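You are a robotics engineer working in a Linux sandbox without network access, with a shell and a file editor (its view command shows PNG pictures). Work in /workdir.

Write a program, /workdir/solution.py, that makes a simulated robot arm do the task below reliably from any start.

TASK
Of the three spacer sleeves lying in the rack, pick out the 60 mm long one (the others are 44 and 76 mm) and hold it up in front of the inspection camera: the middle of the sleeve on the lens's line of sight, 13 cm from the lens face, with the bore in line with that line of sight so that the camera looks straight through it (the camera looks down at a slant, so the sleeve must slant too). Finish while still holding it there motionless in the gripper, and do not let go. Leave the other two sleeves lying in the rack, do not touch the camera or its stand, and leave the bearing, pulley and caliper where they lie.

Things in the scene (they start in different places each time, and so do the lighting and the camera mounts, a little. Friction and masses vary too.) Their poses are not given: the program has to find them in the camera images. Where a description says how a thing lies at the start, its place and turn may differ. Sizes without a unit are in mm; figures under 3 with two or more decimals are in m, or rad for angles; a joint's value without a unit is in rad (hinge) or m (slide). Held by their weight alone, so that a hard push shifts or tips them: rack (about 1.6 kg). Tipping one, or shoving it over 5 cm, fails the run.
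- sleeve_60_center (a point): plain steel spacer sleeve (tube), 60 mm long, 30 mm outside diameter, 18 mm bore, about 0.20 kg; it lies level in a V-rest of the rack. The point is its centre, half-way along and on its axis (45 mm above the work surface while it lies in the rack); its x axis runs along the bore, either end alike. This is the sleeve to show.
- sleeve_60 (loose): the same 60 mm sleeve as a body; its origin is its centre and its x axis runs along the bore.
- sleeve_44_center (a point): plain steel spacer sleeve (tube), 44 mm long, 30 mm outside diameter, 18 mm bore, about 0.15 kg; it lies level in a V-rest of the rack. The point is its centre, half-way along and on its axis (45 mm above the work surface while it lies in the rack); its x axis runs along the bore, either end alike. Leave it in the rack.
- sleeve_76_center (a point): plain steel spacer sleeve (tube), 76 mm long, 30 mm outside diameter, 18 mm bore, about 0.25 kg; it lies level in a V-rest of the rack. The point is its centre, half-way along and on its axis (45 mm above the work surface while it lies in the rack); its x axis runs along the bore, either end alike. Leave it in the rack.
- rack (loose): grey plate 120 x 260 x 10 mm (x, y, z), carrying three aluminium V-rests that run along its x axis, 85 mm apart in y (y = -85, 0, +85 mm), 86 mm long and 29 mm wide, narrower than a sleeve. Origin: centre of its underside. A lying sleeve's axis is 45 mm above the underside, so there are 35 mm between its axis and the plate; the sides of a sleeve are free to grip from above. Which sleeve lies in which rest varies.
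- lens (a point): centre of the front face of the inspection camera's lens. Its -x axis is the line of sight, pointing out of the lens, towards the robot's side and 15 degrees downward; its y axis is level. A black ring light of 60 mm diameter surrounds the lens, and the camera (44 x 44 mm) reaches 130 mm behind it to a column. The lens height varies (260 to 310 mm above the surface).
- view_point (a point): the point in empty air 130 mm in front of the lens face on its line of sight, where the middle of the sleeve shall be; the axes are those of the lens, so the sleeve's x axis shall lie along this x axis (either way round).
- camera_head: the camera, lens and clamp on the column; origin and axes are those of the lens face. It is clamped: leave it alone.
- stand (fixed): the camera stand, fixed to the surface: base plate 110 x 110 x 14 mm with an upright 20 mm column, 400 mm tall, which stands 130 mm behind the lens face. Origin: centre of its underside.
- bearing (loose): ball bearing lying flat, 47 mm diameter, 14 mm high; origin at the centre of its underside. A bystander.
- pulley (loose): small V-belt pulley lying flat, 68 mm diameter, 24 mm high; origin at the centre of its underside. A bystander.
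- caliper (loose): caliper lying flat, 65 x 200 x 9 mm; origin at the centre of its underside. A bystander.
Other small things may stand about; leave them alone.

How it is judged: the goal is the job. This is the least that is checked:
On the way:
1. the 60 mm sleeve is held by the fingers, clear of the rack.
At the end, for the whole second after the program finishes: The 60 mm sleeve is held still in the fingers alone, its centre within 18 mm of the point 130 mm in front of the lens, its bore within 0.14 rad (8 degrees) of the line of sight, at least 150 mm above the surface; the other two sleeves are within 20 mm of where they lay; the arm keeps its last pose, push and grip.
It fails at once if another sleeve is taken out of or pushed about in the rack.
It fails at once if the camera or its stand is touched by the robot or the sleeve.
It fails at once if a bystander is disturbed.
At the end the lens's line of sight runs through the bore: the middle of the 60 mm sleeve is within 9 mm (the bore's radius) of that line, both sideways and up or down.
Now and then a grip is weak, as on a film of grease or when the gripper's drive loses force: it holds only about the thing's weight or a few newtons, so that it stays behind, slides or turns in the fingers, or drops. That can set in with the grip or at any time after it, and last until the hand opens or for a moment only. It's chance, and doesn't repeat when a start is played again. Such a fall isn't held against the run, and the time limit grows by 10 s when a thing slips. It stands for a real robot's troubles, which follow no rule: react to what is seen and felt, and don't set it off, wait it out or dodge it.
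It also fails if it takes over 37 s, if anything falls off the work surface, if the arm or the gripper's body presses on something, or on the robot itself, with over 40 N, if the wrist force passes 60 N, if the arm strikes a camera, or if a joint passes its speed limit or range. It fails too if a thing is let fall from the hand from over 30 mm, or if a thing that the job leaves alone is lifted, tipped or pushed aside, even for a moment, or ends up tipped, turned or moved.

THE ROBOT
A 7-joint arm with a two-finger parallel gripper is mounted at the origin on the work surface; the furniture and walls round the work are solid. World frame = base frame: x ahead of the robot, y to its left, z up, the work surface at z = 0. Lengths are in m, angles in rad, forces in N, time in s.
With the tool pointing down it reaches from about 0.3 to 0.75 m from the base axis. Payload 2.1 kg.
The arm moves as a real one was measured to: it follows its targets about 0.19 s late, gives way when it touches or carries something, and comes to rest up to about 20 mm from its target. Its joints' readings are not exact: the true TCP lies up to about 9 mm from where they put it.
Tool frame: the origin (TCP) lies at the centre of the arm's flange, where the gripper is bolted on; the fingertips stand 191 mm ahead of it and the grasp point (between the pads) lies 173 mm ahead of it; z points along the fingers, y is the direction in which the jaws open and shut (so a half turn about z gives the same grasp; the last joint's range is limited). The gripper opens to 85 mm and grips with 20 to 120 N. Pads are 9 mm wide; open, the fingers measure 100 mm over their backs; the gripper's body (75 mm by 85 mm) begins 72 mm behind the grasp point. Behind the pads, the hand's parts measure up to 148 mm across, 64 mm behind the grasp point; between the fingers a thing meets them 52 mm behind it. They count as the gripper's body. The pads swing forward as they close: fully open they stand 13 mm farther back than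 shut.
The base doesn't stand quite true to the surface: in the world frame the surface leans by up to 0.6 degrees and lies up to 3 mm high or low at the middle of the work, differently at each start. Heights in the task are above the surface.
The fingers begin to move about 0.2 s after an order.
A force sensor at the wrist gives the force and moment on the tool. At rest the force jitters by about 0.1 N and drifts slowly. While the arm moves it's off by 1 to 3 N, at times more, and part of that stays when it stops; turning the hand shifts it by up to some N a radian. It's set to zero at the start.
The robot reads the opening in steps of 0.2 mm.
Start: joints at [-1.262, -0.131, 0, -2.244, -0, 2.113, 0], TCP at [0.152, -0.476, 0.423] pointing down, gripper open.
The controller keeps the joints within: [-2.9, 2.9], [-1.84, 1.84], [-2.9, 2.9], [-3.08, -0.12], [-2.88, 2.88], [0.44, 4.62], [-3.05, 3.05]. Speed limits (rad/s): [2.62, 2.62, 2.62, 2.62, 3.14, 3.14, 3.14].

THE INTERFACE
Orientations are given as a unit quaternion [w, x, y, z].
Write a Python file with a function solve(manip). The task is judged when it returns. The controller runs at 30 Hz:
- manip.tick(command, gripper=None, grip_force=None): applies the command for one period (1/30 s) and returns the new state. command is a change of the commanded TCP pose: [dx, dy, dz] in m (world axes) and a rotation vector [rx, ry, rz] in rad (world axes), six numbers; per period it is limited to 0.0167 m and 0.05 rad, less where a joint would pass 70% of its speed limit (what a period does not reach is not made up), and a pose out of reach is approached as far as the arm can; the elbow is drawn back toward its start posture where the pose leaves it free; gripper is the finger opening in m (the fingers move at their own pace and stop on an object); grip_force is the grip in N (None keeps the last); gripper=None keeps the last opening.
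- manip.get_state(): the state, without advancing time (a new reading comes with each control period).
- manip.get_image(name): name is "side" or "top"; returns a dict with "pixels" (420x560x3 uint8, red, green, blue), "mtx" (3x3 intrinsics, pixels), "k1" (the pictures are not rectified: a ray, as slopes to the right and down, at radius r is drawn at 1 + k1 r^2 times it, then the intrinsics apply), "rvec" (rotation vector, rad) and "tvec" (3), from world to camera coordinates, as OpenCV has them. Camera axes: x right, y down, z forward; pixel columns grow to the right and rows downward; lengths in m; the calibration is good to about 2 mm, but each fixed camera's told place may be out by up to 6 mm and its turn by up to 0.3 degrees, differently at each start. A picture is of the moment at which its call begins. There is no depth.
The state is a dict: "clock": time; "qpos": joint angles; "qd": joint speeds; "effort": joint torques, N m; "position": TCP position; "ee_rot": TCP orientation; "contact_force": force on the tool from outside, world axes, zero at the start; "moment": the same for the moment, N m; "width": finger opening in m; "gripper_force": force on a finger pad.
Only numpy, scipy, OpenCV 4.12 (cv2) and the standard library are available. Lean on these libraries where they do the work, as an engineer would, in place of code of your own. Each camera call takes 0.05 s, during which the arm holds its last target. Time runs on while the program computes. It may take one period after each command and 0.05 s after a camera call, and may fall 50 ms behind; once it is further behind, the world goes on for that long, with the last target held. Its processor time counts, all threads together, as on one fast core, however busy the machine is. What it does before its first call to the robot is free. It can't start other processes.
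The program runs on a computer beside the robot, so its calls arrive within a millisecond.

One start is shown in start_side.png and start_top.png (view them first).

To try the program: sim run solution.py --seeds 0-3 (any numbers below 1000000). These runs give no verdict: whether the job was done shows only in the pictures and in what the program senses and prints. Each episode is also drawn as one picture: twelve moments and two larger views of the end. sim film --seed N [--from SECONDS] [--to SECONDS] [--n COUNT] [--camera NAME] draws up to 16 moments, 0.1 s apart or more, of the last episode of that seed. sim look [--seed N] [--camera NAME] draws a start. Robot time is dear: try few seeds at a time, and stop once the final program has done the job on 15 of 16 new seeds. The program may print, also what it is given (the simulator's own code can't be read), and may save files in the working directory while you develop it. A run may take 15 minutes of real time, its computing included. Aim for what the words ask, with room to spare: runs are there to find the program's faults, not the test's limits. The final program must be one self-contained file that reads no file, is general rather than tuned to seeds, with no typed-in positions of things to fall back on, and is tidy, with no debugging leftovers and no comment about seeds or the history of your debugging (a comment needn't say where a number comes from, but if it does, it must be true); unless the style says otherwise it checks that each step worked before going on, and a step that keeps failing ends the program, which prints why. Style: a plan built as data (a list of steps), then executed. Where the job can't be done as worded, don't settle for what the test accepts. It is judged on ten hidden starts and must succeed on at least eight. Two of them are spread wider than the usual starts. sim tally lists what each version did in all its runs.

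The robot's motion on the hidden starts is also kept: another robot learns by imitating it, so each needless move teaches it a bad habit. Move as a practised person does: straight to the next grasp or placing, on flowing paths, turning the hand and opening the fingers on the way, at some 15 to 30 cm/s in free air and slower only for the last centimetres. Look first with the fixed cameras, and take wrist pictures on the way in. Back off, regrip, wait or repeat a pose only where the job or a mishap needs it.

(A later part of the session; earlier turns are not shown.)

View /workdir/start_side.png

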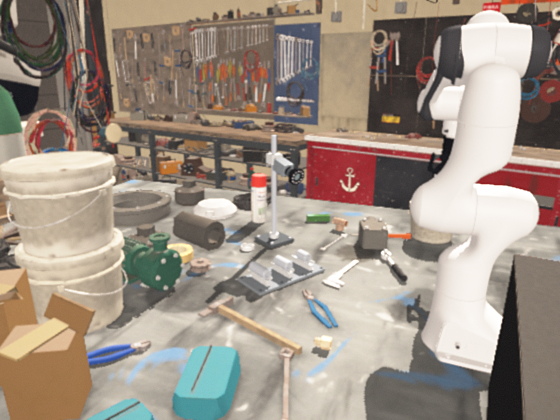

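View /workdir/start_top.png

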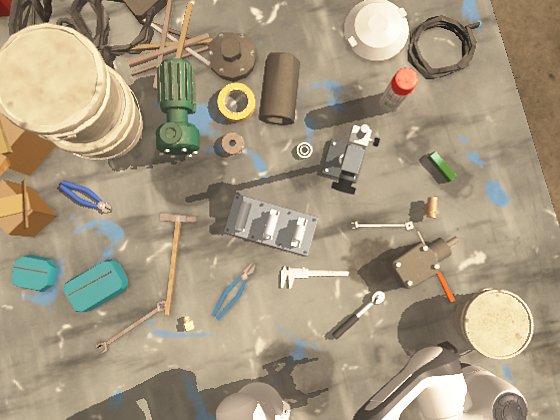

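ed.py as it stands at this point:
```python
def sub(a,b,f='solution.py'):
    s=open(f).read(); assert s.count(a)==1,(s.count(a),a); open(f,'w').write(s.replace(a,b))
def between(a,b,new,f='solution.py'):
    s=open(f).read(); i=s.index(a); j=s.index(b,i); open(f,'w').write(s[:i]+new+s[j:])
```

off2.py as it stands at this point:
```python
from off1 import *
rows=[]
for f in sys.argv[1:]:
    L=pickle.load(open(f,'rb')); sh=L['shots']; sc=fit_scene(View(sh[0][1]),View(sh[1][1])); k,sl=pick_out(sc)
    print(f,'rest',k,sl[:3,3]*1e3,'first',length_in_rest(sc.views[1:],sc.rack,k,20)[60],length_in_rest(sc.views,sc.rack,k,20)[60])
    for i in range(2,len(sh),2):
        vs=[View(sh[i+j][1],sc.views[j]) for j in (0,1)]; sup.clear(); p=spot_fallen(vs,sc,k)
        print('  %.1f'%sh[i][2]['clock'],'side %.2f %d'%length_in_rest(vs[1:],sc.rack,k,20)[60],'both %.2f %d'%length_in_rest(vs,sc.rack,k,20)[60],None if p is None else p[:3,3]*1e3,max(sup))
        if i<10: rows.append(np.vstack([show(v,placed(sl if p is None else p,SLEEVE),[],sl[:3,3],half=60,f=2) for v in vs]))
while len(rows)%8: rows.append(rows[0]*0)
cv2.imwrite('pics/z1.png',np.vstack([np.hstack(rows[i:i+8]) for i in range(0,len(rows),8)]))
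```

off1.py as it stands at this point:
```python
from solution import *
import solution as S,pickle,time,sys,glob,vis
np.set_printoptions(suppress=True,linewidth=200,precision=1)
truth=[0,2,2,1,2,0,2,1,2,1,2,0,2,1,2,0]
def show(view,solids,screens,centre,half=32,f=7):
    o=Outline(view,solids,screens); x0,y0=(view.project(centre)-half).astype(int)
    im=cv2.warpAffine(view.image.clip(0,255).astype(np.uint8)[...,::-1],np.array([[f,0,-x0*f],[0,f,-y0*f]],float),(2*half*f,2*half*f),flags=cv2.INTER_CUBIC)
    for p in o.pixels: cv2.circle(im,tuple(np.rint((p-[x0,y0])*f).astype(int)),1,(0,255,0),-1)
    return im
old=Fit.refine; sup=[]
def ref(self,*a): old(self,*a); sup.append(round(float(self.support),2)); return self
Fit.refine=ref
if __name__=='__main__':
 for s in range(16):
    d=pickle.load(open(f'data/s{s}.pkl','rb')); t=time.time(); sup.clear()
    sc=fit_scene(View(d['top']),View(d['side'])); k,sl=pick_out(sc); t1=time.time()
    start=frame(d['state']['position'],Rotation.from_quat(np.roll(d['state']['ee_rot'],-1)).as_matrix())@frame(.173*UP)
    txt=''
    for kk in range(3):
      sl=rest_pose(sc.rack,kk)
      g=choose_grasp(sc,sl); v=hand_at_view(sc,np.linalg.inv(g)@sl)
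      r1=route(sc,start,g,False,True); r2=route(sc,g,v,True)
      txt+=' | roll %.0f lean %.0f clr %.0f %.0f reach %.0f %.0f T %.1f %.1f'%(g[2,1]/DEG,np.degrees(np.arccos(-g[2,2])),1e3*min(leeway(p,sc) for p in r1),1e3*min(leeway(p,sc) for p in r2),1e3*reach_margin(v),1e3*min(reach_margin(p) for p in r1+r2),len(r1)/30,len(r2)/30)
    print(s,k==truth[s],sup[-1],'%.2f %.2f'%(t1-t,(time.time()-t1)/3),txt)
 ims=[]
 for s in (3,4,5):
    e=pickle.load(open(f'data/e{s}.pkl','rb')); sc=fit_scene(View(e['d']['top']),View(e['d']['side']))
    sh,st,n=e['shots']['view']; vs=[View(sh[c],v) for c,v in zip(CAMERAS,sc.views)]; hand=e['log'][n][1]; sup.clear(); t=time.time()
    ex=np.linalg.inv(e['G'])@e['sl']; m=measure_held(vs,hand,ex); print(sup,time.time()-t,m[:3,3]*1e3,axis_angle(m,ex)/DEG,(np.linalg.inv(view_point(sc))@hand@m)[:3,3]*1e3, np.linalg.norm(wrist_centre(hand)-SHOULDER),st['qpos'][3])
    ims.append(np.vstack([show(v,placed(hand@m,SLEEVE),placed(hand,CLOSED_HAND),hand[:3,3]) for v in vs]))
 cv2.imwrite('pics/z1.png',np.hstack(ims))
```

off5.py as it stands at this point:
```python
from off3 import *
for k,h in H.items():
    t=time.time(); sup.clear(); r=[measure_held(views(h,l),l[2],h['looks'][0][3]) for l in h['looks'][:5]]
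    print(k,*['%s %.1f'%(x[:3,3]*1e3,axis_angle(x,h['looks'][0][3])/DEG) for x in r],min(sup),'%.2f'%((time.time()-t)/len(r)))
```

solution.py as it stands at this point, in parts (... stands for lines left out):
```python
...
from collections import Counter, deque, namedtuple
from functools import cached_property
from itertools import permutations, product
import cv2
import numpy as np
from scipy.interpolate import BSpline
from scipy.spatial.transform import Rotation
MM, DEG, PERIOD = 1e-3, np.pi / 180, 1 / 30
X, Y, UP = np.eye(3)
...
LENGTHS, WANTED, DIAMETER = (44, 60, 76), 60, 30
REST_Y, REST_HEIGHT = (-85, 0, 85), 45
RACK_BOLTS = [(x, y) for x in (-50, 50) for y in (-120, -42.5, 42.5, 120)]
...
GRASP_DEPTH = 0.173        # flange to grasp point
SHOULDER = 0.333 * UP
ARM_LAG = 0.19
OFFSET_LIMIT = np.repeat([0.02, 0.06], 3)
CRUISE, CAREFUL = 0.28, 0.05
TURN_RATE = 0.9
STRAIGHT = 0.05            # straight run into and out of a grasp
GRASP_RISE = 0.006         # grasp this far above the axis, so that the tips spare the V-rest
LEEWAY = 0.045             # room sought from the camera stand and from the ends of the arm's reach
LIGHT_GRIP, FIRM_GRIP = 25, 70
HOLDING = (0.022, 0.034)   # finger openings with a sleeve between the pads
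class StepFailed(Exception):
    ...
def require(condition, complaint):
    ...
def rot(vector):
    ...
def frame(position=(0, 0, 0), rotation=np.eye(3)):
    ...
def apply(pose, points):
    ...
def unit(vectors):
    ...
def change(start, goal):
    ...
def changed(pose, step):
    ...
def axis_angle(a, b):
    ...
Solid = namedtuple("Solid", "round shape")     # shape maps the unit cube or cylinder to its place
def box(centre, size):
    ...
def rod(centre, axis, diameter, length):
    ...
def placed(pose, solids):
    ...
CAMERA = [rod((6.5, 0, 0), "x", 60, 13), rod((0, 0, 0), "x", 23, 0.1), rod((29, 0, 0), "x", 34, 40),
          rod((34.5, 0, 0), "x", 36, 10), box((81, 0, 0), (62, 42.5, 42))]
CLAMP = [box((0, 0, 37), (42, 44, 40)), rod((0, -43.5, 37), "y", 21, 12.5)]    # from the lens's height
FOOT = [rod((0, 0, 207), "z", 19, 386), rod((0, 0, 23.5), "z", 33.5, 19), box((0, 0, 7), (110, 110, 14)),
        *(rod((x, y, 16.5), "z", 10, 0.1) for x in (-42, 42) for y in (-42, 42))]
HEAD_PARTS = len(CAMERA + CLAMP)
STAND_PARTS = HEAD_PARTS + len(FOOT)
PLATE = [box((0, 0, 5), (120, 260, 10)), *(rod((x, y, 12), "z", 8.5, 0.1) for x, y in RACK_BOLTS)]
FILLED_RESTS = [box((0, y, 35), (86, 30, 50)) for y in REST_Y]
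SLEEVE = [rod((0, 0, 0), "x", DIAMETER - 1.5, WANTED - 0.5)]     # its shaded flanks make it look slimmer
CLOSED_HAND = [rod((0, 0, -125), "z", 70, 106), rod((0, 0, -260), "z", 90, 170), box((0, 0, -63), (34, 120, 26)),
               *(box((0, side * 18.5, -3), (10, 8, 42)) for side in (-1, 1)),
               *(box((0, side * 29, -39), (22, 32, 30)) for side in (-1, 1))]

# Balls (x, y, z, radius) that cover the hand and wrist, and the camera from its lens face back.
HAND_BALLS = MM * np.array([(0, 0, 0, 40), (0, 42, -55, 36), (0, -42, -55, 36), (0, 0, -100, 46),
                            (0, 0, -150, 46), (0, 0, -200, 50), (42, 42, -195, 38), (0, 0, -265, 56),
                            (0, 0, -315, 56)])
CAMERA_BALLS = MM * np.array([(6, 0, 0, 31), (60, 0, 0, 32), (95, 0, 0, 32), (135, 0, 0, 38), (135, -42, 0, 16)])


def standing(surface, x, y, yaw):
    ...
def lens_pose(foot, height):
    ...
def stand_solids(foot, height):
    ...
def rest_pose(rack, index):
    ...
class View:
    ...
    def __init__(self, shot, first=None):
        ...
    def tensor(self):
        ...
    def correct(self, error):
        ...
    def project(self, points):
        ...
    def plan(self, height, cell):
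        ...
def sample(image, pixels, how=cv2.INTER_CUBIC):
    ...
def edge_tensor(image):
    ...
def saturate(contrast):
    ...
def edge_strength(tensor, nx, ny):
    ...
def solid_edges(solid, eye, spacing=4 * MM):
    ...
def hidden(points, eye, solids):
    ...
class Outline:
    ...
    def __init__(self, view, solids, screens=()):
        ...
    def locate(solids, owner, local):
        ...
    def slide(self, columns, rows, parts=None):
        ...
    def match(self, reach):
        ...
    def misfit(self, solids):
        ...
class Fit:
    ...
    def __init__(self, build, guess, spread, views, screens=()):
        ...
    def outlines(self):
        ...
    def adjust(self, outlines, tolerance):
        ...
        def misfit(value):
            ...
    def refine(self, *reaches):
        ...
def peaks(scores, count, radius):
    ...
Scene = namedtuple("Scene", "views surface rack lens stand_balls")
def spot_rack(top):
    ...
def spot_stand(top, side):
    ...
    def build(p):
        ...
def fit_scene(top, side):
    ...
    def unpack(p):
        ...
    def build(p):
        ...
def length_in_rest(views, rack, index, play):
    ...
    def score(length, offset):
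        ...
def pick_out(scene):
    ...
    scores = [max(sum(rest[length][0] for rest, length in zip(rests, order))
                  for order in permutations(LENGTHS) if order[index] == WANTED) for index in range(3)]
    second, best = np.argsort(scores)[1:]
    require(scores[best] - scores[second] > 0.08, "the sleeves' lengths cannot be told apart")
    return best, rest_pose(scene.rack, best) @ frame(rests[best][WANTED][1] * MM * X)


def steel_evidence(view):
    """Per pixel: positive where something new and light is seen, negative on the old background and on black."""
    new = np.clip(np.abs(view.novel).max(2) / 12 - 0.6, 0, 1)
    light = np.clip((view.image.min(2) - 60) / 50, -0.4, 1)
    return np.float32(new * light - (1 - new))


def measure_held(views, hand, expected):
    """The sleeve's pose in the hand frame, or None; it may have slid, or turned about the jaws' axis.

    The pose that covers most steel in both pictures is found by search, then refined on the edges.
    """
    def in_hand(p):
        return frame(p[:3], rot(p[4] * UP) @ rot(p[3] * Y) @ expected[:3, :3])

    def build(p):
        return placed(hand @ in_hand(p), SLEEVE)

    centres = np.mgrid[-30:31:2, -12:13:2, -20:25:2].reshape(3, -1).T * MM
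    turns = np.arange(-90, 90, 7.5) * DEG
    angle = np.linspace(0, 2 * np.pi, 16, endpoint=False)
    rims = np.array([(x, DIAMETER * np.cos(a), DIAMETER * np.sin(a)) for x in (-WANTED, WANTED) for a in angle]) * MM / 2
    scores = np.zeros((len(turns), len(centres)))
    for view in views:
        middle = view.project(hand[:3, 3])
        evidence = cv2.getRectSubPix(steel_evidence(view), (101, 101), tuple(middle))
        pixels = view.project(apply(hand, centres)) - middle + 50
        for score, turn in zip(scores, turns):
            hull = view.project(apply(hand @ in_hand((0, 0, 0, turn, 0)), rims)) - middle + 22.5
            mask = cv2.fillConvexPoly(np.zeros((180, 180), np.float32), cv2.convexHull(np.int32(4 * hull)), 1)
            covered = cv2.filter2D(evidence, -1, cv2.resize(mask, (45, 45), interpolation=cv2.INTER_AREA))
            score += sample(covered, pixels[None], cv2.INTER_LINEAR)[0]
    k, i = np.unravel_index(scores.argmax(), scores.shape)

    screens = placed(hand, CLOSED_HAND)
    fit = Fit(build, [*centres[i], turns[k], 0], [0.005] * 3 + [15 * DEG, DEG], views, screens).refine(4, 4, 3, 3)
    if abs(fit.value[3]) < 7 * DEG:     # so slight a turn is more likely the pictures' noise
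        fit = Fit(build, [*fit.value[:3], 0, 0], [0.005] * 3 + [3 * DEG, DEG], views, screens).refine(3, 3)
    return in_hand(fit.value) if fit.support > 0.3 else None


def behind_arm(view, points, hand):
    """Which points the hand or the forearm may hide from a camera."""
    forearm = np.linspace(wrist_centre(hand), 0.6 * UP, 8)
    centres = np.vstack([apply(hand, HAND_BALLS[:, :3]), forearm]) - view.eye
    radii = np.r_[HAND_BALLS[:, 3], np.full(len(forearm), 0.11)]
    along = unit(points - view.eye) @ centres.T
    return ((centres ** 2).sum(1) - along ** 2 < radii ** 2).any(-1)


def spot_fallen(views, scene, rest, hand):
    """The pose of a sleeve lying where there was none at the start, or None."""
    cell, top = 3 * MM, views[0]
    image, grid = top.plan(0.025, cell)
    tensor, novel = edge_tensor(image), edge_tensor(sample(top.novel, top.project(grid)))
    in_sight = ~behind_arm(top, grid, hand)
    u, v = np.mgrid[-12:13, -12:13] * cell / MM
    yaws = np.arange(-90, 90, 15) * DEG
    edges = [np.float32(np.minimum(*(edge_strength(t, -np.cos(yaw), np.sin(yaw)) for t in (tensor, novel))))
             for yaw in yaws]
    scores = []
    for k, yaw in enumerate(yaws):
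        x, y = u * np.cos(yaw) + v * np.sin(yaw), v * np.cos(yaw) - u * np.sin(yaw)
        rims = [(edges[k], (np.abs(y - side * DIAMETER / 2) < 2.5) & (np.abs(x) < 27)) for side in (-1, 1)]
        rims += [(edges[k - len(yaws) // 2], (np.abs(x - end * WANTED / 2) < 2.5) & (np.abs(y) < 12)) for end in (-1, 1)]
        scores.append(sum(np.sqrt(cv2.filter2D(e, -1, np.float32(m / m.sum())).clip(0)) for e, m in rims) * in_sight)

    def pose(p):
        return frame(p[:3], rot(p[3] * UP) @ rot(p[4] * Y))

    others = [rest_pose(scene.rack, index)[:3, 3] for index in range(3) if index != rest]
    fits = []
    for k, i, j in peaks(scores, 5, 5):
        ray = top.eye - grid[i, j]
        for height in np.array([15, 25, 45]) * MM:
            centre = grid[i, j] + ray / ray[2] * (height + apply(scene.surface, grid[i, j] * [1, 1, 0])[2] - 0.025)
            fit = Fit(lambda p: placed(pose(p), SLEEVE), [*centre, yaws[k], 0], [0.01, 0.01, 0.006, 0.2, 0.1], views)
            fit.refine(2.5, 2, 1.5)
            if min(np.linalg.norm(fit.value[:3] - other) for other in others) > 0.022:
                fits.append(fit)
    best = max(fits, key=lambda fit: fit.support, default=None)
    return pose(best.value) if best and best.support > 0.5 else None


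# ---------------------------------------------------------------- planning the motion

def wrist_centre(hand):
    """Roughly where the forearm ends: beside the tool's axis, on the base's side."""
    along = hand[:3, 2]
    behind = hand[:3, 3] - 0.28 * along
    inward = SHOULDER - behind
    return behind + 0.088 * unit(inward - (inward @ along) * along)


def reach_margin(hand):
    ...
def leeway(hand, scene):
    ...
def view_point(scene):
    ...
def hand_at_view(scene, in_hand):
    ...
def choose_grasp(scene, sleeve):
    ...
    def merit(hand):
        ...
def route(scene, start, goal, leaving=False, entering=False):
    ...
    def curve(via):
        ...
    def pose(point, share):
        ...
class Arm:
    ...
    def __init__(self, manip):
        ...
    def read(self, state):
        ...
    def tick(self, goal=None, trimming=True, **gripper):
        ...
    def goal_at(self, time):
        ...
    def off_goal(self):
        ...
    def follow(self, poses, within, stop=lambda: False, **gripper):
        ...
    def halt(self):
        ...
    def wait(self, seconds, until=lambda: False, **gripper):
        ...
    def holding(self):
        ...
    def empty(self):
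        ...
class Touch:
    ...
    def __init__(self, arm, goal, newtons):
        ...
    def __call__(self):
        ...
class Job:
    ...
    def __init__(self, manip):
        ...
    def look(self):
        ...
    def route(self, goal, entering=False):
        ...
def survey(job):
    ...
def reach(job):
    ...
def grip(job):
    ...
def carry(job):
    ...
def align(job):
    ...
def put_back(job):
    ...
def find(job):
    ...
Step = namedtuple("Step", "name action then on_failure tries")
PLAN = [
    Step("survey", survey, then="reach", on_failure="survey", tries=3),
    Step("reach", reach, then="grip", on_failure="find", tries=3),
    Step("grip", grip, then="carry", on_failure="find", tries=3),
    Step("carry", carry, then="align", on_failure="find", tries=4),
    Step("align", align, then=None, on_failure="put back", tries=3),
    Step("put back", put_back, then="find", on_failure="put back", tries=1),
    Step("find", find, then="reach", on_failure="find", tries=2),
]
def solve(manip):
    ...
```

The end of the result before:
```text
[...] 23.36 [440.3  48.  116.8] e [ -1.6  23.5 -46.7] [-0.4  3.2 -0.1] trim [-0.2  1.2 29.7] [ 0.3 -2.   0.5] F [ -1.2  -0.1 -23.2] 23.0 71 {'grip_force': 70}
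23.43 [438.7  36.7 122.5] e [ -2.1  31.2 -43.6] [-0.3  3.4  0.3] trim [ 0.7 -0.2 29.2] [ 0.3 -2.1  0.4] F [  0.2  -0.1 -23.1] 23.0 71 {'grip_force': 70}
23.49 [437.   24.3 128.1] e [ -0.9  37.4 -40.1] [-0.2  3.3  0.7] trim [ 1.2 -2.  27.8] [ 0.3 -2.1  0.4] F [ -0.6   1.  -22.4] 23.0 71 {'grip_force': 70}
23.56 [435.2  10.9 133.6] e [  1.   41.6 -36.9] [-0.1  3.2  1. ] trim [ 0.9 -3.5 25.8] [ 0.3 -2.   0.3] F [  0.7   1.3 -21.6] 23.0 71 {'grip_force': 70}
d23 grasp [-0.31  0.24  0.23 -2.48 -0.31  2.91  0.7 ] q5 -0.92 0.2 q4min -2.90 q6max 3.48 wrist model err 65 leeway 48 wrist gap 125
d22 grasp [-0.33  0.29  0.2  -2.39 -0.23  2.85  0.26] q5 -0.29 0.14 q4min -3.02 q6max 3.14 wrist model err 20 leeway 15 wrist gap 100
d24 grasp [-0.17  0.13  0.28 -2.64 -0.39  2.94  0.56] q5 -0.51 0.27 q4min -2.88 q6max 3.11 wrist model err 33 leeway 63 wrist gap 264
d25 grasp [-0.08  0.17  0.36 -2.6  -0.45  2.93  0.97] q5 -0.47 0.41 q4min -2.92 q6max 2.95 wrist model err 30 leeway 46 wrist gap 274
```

```bash
cd /workdir; python - <<'E'
import pickle,glob
for f in sorted(glob.glob('data/[rd][0-9]*.pkl')):
    L=pickle.load(open(f,'rb')); print(f,[ (round(L['ticks'][s[2]+3][0]['width']*1e3,1),round(L['ticks'][s[2]+3][0]['gripper_force']),round(min((t[0]['contact_force']-L['ticks'][s[2]][0]['contact_force'])[2] for t in L['ticks'][s[2]:s[2]+20]),1)) for s in L['steps'] if s[0]=='carry'])
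E
python - <<'E'
from ed import *
between('CLOSED_HAND =','# Balls','''CLOSED_HAND = [rod((0, 0, -125), "z", 70, 106), rod((0, 0, -260), "z", 90, 170), box((0, 0, -63), (34, 120, 26)),
               *(box((0, side * 18.5, -3), (10, 8, 42)) for side in (-1, 1)),
               *(box((0, side * 29, -39), (22, 32, 30)) for side in (-1, 1))]
PAD_CORNERS = [MM * np.array(list(product((-8, 8), (side * 13, side * 25), (-42, 22)))) for side in (-1, 1)]

''')
sub('''def steel_evidence(view):
    """Per pixel: positive where something new and light is seen, negative on the old background and on black."""''','''def steel_evidence(view, hand):
    """Per pixel: positive on anything new and light, negative on the old background and on black, 0 on the pads."""''')
sub('''    return np.float32(new * light - (1 - new))
''','''    evidence = np.float32(new * light - (1 - new))
    for corners in PAD_CORNERS:
        cv2.fillConvexPoly(evidence, cv2.convexHull(np.int32(np.rint(view.project(apply(hand, corners))))), 0)
    return evidence
''')
sub("steel_evidence(view), (101","steel_evidence(view, hand), (101")
sub("    scores = np.zeros((len(turns), len(centres)))\n","    scores = np.outer(np.abs(turns) < DEG, np.full(len(centres), 6.0))     # a close call goes to 'not turned'\n")
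between('    screens = placed(hand, CLOSED_HAND)','def behind_arm','''    fit = Fit(build, [*centres[i], turns[k], 0], [0.005] * 3 + [3 * DEG, DEG], views, placed(hand, CLOSED_HAND))
    return in_hand(fit.value) if fit.refine(4, 4, 3, 3).support > 0.3 else None


''')
between('def spot_fallen','# ---------------------------------------------------------------- planning','''def spot_fallen(views, scene, rest, hand):
    """The pose of a sleeve that lies, or stands on end, where there was none at the start; or None."""
    cell, level, top = 3 * MM, 0.025, views[0]
    image, grid = top.plan(level, cell)
    tensors = edge_tensor(image), edge_tensor(sample(top.novel, top.project(grid)))
    in_sight = ~behind_arm(top, grid, hand)
    u, v = np.mgrid[-12:13, -12:13] * cell / MM
    yaws = np.arange(-90, 90, 15) * DEG
    edges = [np.float32(np.minimum(*(edge_strength(t, -np.cos(yaw), np.sin(yaw)) for t in tensors))) for yaw in yaws]

    def found(edge, rim):
        return np.sqrt(cv2.filter2D(edge, -1, np.float32(rim / rim.sum())).clip(0)) * in_sight

    lying, on_end = [], 0
    for k, yaw in enumerate(yaws):
        x, y = u * np.cos(yaw) + v * np.sin(yaw), v * np.cos(yaw) - u * np.sin(yaw)
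        flanks = [(np.abs(y - side * DIAMETER / 2) < 2.5) & (np.abs(x) < 27) for side in (-1, 1)]
        ends = [(np.abs(x - end * WANTED / 2) < 2.5) & (np.abs(y) < 12) for end in (-1, 1)]
        lying.append(sum(found(edges[k], flank) + found(edges[k - len(yaws) // 2], end) for flank, end in zip(flanks, ends)))
        if k % 3 == 0:
            on_end += sum(found(edges[k], flank & (np.abs(x) < 5)) for flank in flanks)

    def on_ray(i, j, height):
        ray, ground = top.eye - grid[i, j], apply(scene.surface, grid[i, j] * [1, 1, 0])[2]
        return grid[i, j] + ray / ray[2] * (ground + height * MM - level)

    def pose(p):
        return frame(p[:3], rot(p[3] * UP) @ rot(p[4] * Y))

    guesses = [([*on_ray(i, j, height), yaws[k], 0], [0.01, 0.01, 0.006, 0.2, 0.1])
               for k, i, j in peaks(lying, 4, 5) for height in (15, 27, 42)]
    guesses += [([*on_ray(i, j, WANTED) - WANTED / 2 * MM * UP, 0, np.pi / 2], [0.01, 0.01, 0.005, 0.01, 0.01])
                for _, i, j in peaks([on_end], 4, 5)]
    others = np.array([rest_pose(scene.rack, index)[:3, 3] for index in range(3) if index != rest])
    fits = [Fit(lambda p: placed(pose(p), SLEEVE), *guess, views).refine(3, 2.5, 2) for guess in guesses]
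    fits = [fit for fit in fits if fit.support > 0.5 and np.linalg.norm(others - fit.value[:3], axis=1).min() > 0.022]
    return pose(max(fits, key=lambda fit: fit.support).value) if fits else None


''')
E
sed -i 's/p=spot_fallen(vs,sc,k)/st=sh[i][2]; hand=frame(st["position"],Rotation.from_quat(np.roll(st["ee_rot"],-1)).as_matrix())@frame(.173*UP); t=time.time(); p=spot_fallen(vs,sc,k,hand); t=time.time()-t/; s/,max(sup))/,sorted(sup[:12])[-4:],sorted(sup[12:])[-2:],"%.2f"%t)/; s/\[\],sl\[:3,3\],half=60/[],(sl if p is None else p)[:3,3],half=60/; s/for i in range(2,len(sh),2):/for i in range(2,len(sh),2):\n        if any(h[0]==i+2 for h in L["held"]): continue/; s/if i<10: /if i<14: /' off2.py
sed -i "s/for c,v in zip(CAMERAS/for c,v in zip(('top','side')/" off1.py; sed -i 's/^for k,h in H.items():/H.pop("d24")\n&/' off5.py
export OMP_NUM_THREADS=1; python off5.py;  python off2.py data/d2[0-5].pkl data_old/r[03].pkl
```

View /workdir/pics/z1.png

```text
data/d20.pkl [(28.4, 26, np.float64(-5.8))]
data/d21.pkl [(28.7, 25, np.float64(-12.6)), (28.7, 25, np.float64(-10.4))]
data/d22.pkl [(28.4, 26, np.float64(-6.0)), (28.4, 25, np.float64(-4.0))]
data/d23.pkl [(28.5, 25, np.float64(-10.1)), (28.2, 28, np.float64(-7.6))]
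data/d24.pkl [(28.4, 25, np.float64(-3.9)), (26.0, 25, np.float64(-20.3))]
data/d25.pkl [(28.5, 24, np.float64(-0.5)), (28.4, 25, np.float64(-3.4))]
data/r0.pkl [(28.5, 25, np.float64(-5.2))]
data/r1.pkl [(28.4, 26, np.float64(-7.3))]
data/r10.pkl [(28.5, 26, np.float64(-6.3))]
data/r11.pkl [(28.2, 26, np.float64(-5.1))]
data/r12.pkl [(28.4, 26, np.float64(-4.3))]
data/r13.pkl [(28.4, 26, np.float64(-6.7))]
data/r2.pkl [(28.4, 26, np.float64(-8.1))]
data/r3.pkl [(28.2, 26, np.float64(-2.2))]
data/r4.pkl [(28.5, 26, np.float64(-7.3))]
data/r5.pkl [(28.4, 26, np.float64(-7.2)), (28.4, 26, np.float64(-7.9))]
data/r6.pkl [(28.4, 25, np.float64(-6.0))]
data/r7.pkl [(28.4, 26, np.float64(-4.5))]
data/r8.pkl [(28.4, 26, np.float64(-3.2))]
data/r9.pkl [(28.4, 26, np.float64(-7.2))]
r0 [-4.   0.7  1.8] 0.7 [-4.   0.8  1.7] 0.4 [-4.1  0.4  1. ] 1.0 0.57 0.37
r1 [-1.7 -2.1  3.6] 0.9 [-1.8 -2.7  4.3] 0.6 0.71 0.33
r2 [-0.7 -3.7  2.9] 0.4 [-1.6 -3.5  2.9] 0.8 0.57 0.33
r3 [7.9 1.9 5.6] 0.6 [8.7 2.7 5.6] 0.4 0.72 0.36
r4 [-2.1 -3.2  3.8] 0.1 [-1.8 -3.1  4.5] 0.1 0.62 0.34
r5 [4.2 0.3 3.1] 0.6 [4.2 0.6 2.9] 2.1 [3.4 0.4 3.1] 1.3 [ 3.3 -0.1  4.2] 0.3 [ 3.7 -0.1  1.8] 2.5 0.55 0.36
r6 [ 0.4 -1.5  4. ] 0.3 [ 0.6 -1.4  3.3] 0.6 [ 1.1 -0.8  3.4] 0.9 0.67 0.38
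r7 [4.1 1.1 3.8] 1.4 [4.3 2.8 4.5] 1.0 0.68 0.36
r8 [7.5 4.8 4.1] 0.1 [7.9 5.  3.7] 0.8 0.46 0.36
r9 [-0.  -5.1  5.9] 0.4 [-0.7 -6.5  5.7] 0.2 [-1.5 -6.   5.7] 0.7 [-1.1 -7.2  4.7] 0.7 0.63 0.36
r10 [ 0.8 -4.2  3.3] 0.4 [ 1.  -4.8  3. ] 0.5 0.64 0.36
r11 [ 2.7 -2.9  5.2] 0.2 [ 2.7 -2.5  3.9] 0.9 [ 2.8 -2.1  4.3] 0.3 0.66 0.37
r12 [-2.8 -7.6  2.7] 0.5 [-2.5 -6.8  2.1] 1.0 0.74 0.37
r13 [ 2.1 -1.4  3.3] 0.7 [ 1.9 -0.2  2.4] 0.3 [ 2.1 -1.4  2.8] 0.2 0.6 0.37
d21 [-5.2 -2.6  2.8] 0.2 [-5.5 -2.9  2.5] 0.5 0.71 0.36
d22 [-0.7  1.2  6.5] 0.6 [-1.4  1.9  6.4] 0.5 [-1.3  2.4  5.3] 2.3 [-1.   2.   5.4] 2.1 0.62 0.37
d23 [1.1 0.6 8.7] 4.4 [ 1.9  2.4 12.2] 1.1 [ 2.1  2.3 11. ] 1.1 0.51 0.37
d25 [-6.7 -1.2  4.1] 0.4 [-5.   0.2  5.6] 1.4 0.52 0.39
data/d20.pkl rest 2 [612.6  18.8  45.2] first (np.float64(0.293563363340398), 0) (np.float64(0.5833650621092139), -3)
  7.8 side -0.01 -6 both 0.22 8 None [0.27, 0.31, 0.34, 0.39] [0.2, 0.25] 1.91
  10.4 side 0.01 -6 both 0.23 8 [ 478.3 -227.4   33.4] [0.27, 0.28, 0.39, 0.47] [0.33, 0.56] 1.69
  13.3 side 0.02 -6 both 0.22 8 None [0.29, 0.29, 0.29, 0.37] [0.29, 0.49] 1.63
  14.4 side -0.01 -6 both 0.23 8 None [0.25, 0.29, 0.29, 0.37] [0.19, 0.44] 1.79
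  16.6 side 0.02 -6 both 0.23 8 [ 478.2 -227.3   33.8] [0.32, 0.32, 0.34, 0.36] [0.22, 0.54] 1.56
  19.5 side 0.01 -6 both 0.23 8 None [0.31, 0.32, 0.34, 0.39] [0.37, 0.41] 1.70
data/d21.pkl rest 1 [623.3 -49.1  43. ] first (np.float64(0.43779829398183223), 7) (np.float64(0.6361022298811958), 4)
  6.4 side 0.39 7 both 0.37 2 None [0.27, 0.27, 0.27, 0.29] [0.2, 0.24] 1.68
data/d22.pkl rest 0 [548.9 -64.3  43.8] first (np.float64(0.7940563832486951), 0) (np.float64(0.564263536024364), -1)
  7.2 side 0.12 -12 both 0.18 -13 [ 444.2 -190.2   17.2] [0.42, 0.44, 0.67, 0.69] [0.2, 0.31] 1.70
data/d23.pkl rest 0 [527.7 -22.9  44.3] first (np.float64(0.5058541959953822), -1) (np.float64(0.5995605327807089), 1)
  7.4 side -0.01 -3 both 0.21 10 [ 512.4 -113.3   17. ] [0.37, 0.42, 0.76, 0.78] [0.19, 0.22] 1.77
  19.0 side -0.12 -5 both 0.10 4 None [0.17, 0.19, 0.2, 0.24] [0.19, 0.25] 1.63
  22.6 side 0.46 2 both 0.59 5 None [0.19, 0.22, 0.24, 0.24] [0.14, 0.29] 1.57
  26.0 side 0.12 2 both 0.24 4 None [0.24, 0.31, 0.31, 0.32] [0.19, 0.19] 1.67
  29.1 side 0.49 3 both 0.62 5 None [0.24, 0.25, 0.27, 0.29] [0.19, 0.24] 1.84
  32.6 side 0.12 2 both 0.26 3 None [0.25, 0.25, 0.32, 0.39] [0.12, 0.2] 1.73
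  35.7 side 0.48 3 both 0.60 6 None [0.19, 0.22, 0.27, 0.29] [0.15, 0.27] 1.23
data/d24.pkl rest 1 [468.1  73.3  44.9] first (np.float64(0.7043152052991787), 1) (np.float64(0.6117111206456245), 3)
  6.9 side 0.24 -5 both 0.24 11 None [0.29, 0.31, 0.31, 0.36] [0.22, 0.26] 1.81
  9.6 side 0.24 -4 both 0.24 11 [433.6  21.9  27.3] [0.29, 0.34, 0.36, 0.53] [0.19, 0.24] 2.65
  12.7 side 0.23 -5 both 0.23 11 [433.6  21.9  27. ] [0.39, 0.42, 0.44, 0.53] [0.2, 0.22] 1.84
  13.9 side 0.23 -5 both 0.25 11 [433.6  21.7  27. ] [0.39, 0.39, 0.49, 0.56] [0.2, 0.24] 1.92
  16.2 side 0.24 -5 both 0.21 11 [433.5  21.8  27.2] [0.33, 0.36, 0.41, 0.61] [0.15, 0.22] 1.81
  18.7 side 0.27 0 both 0.17 1 [456.9  73.4  38.8] [0.42, 0.46, 0.51, 0.58] [0.27, 0.46] 1.87
data/d25.pkl rest 2 [459.2 157.   44. ] first (np.float64(0.7787282052493245), 1) (np.float64(0.7163601979509665), -1)
  6.6 side 0.72 1 both 0.61 -1 None [0.15, 0.22, 0.25, 0.31] [0.17, 0.46] 1.79
data_old/r0.pkl rest 0 [508.2 -75.2  43.5] first (np.float64(0.6034938567052939), 4) (np.float64(0.5992679268466393), 4)
  4.9 side 0.26 6 both 0.25 2 None [0.24, 0.31, 0.32, 0.34] [0.12, 0.24] 1.77
  8.4 side 0.65 4 both 0.63 4 None [0.36, 0.36, 0.39, 0.41] [0.17, 0.19] 1.59
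  11.8 side 0.19 -1 both 0.24 1 None [0.29, 0.32, 0.37, 0.39] [0.14, 0.29] 1.56
  17.0 side -0.03 -11 both 0.12 4 [566.1 129.8  13.2] [0.44, 0.49, 0.53, 0.68] [0.24, 0.34] 1.68
  20.0 side 0.11 15 both 0.16 18 None [0.41, 0.42, 0.49, 0.49] [0.36, 0.4] 1.62
  22.9 side 0.14 17 both 0.19 18 [ 531.  -101.6   13.6] [0.45, 0.46, 0.49, 0.51] [0.33, 0.41] 1.63
  24.1 side 0.12 17 both 0.18 18 [548.6 -18.1  26.1] [0.42, 0.46, 0.47, 0.58] [0.27, 0.34] 1.08
  26.2 side 0.12 11 both 0.17 18 None [0.29, 0.34, 0.34, 0.41] [0.27, 0.36] 1.11
  29.1 side 0.09 12 both 0.18 18 [548.5 -18.2  25.9] [0.42, 0.44, 0.46, 0.56] [0.4, 0.41] 1.12
data_old/r3.pkl rest 1 [469.2  59.6  43.4] first (np.float64(0.7825920342210027), 2) (np.float64(0.6935676680737745), 0)
  5.6 side 0.21 1 both 0.04 0 None [0.22, 0.24, 0.29, 0.31] [0.14, 0.15] 1.24
  8.7 side 0.76 2 both 0.68 0 None [0.27, 0.34, 0.34, 0.44] [0.14, 0.2] 1.41
  12.1 side 0.14 2 both -0.01 0 None [0.17, 0.2, 0.24, 0.26] [0.08, 0.19] 1.06
  17.2 side 0.78 2 both 0.70 0 [401.7  -4.5  26.7] [0.31, 0.36, 0.37, 0.51] [0.22, 0.24] 1.03
```

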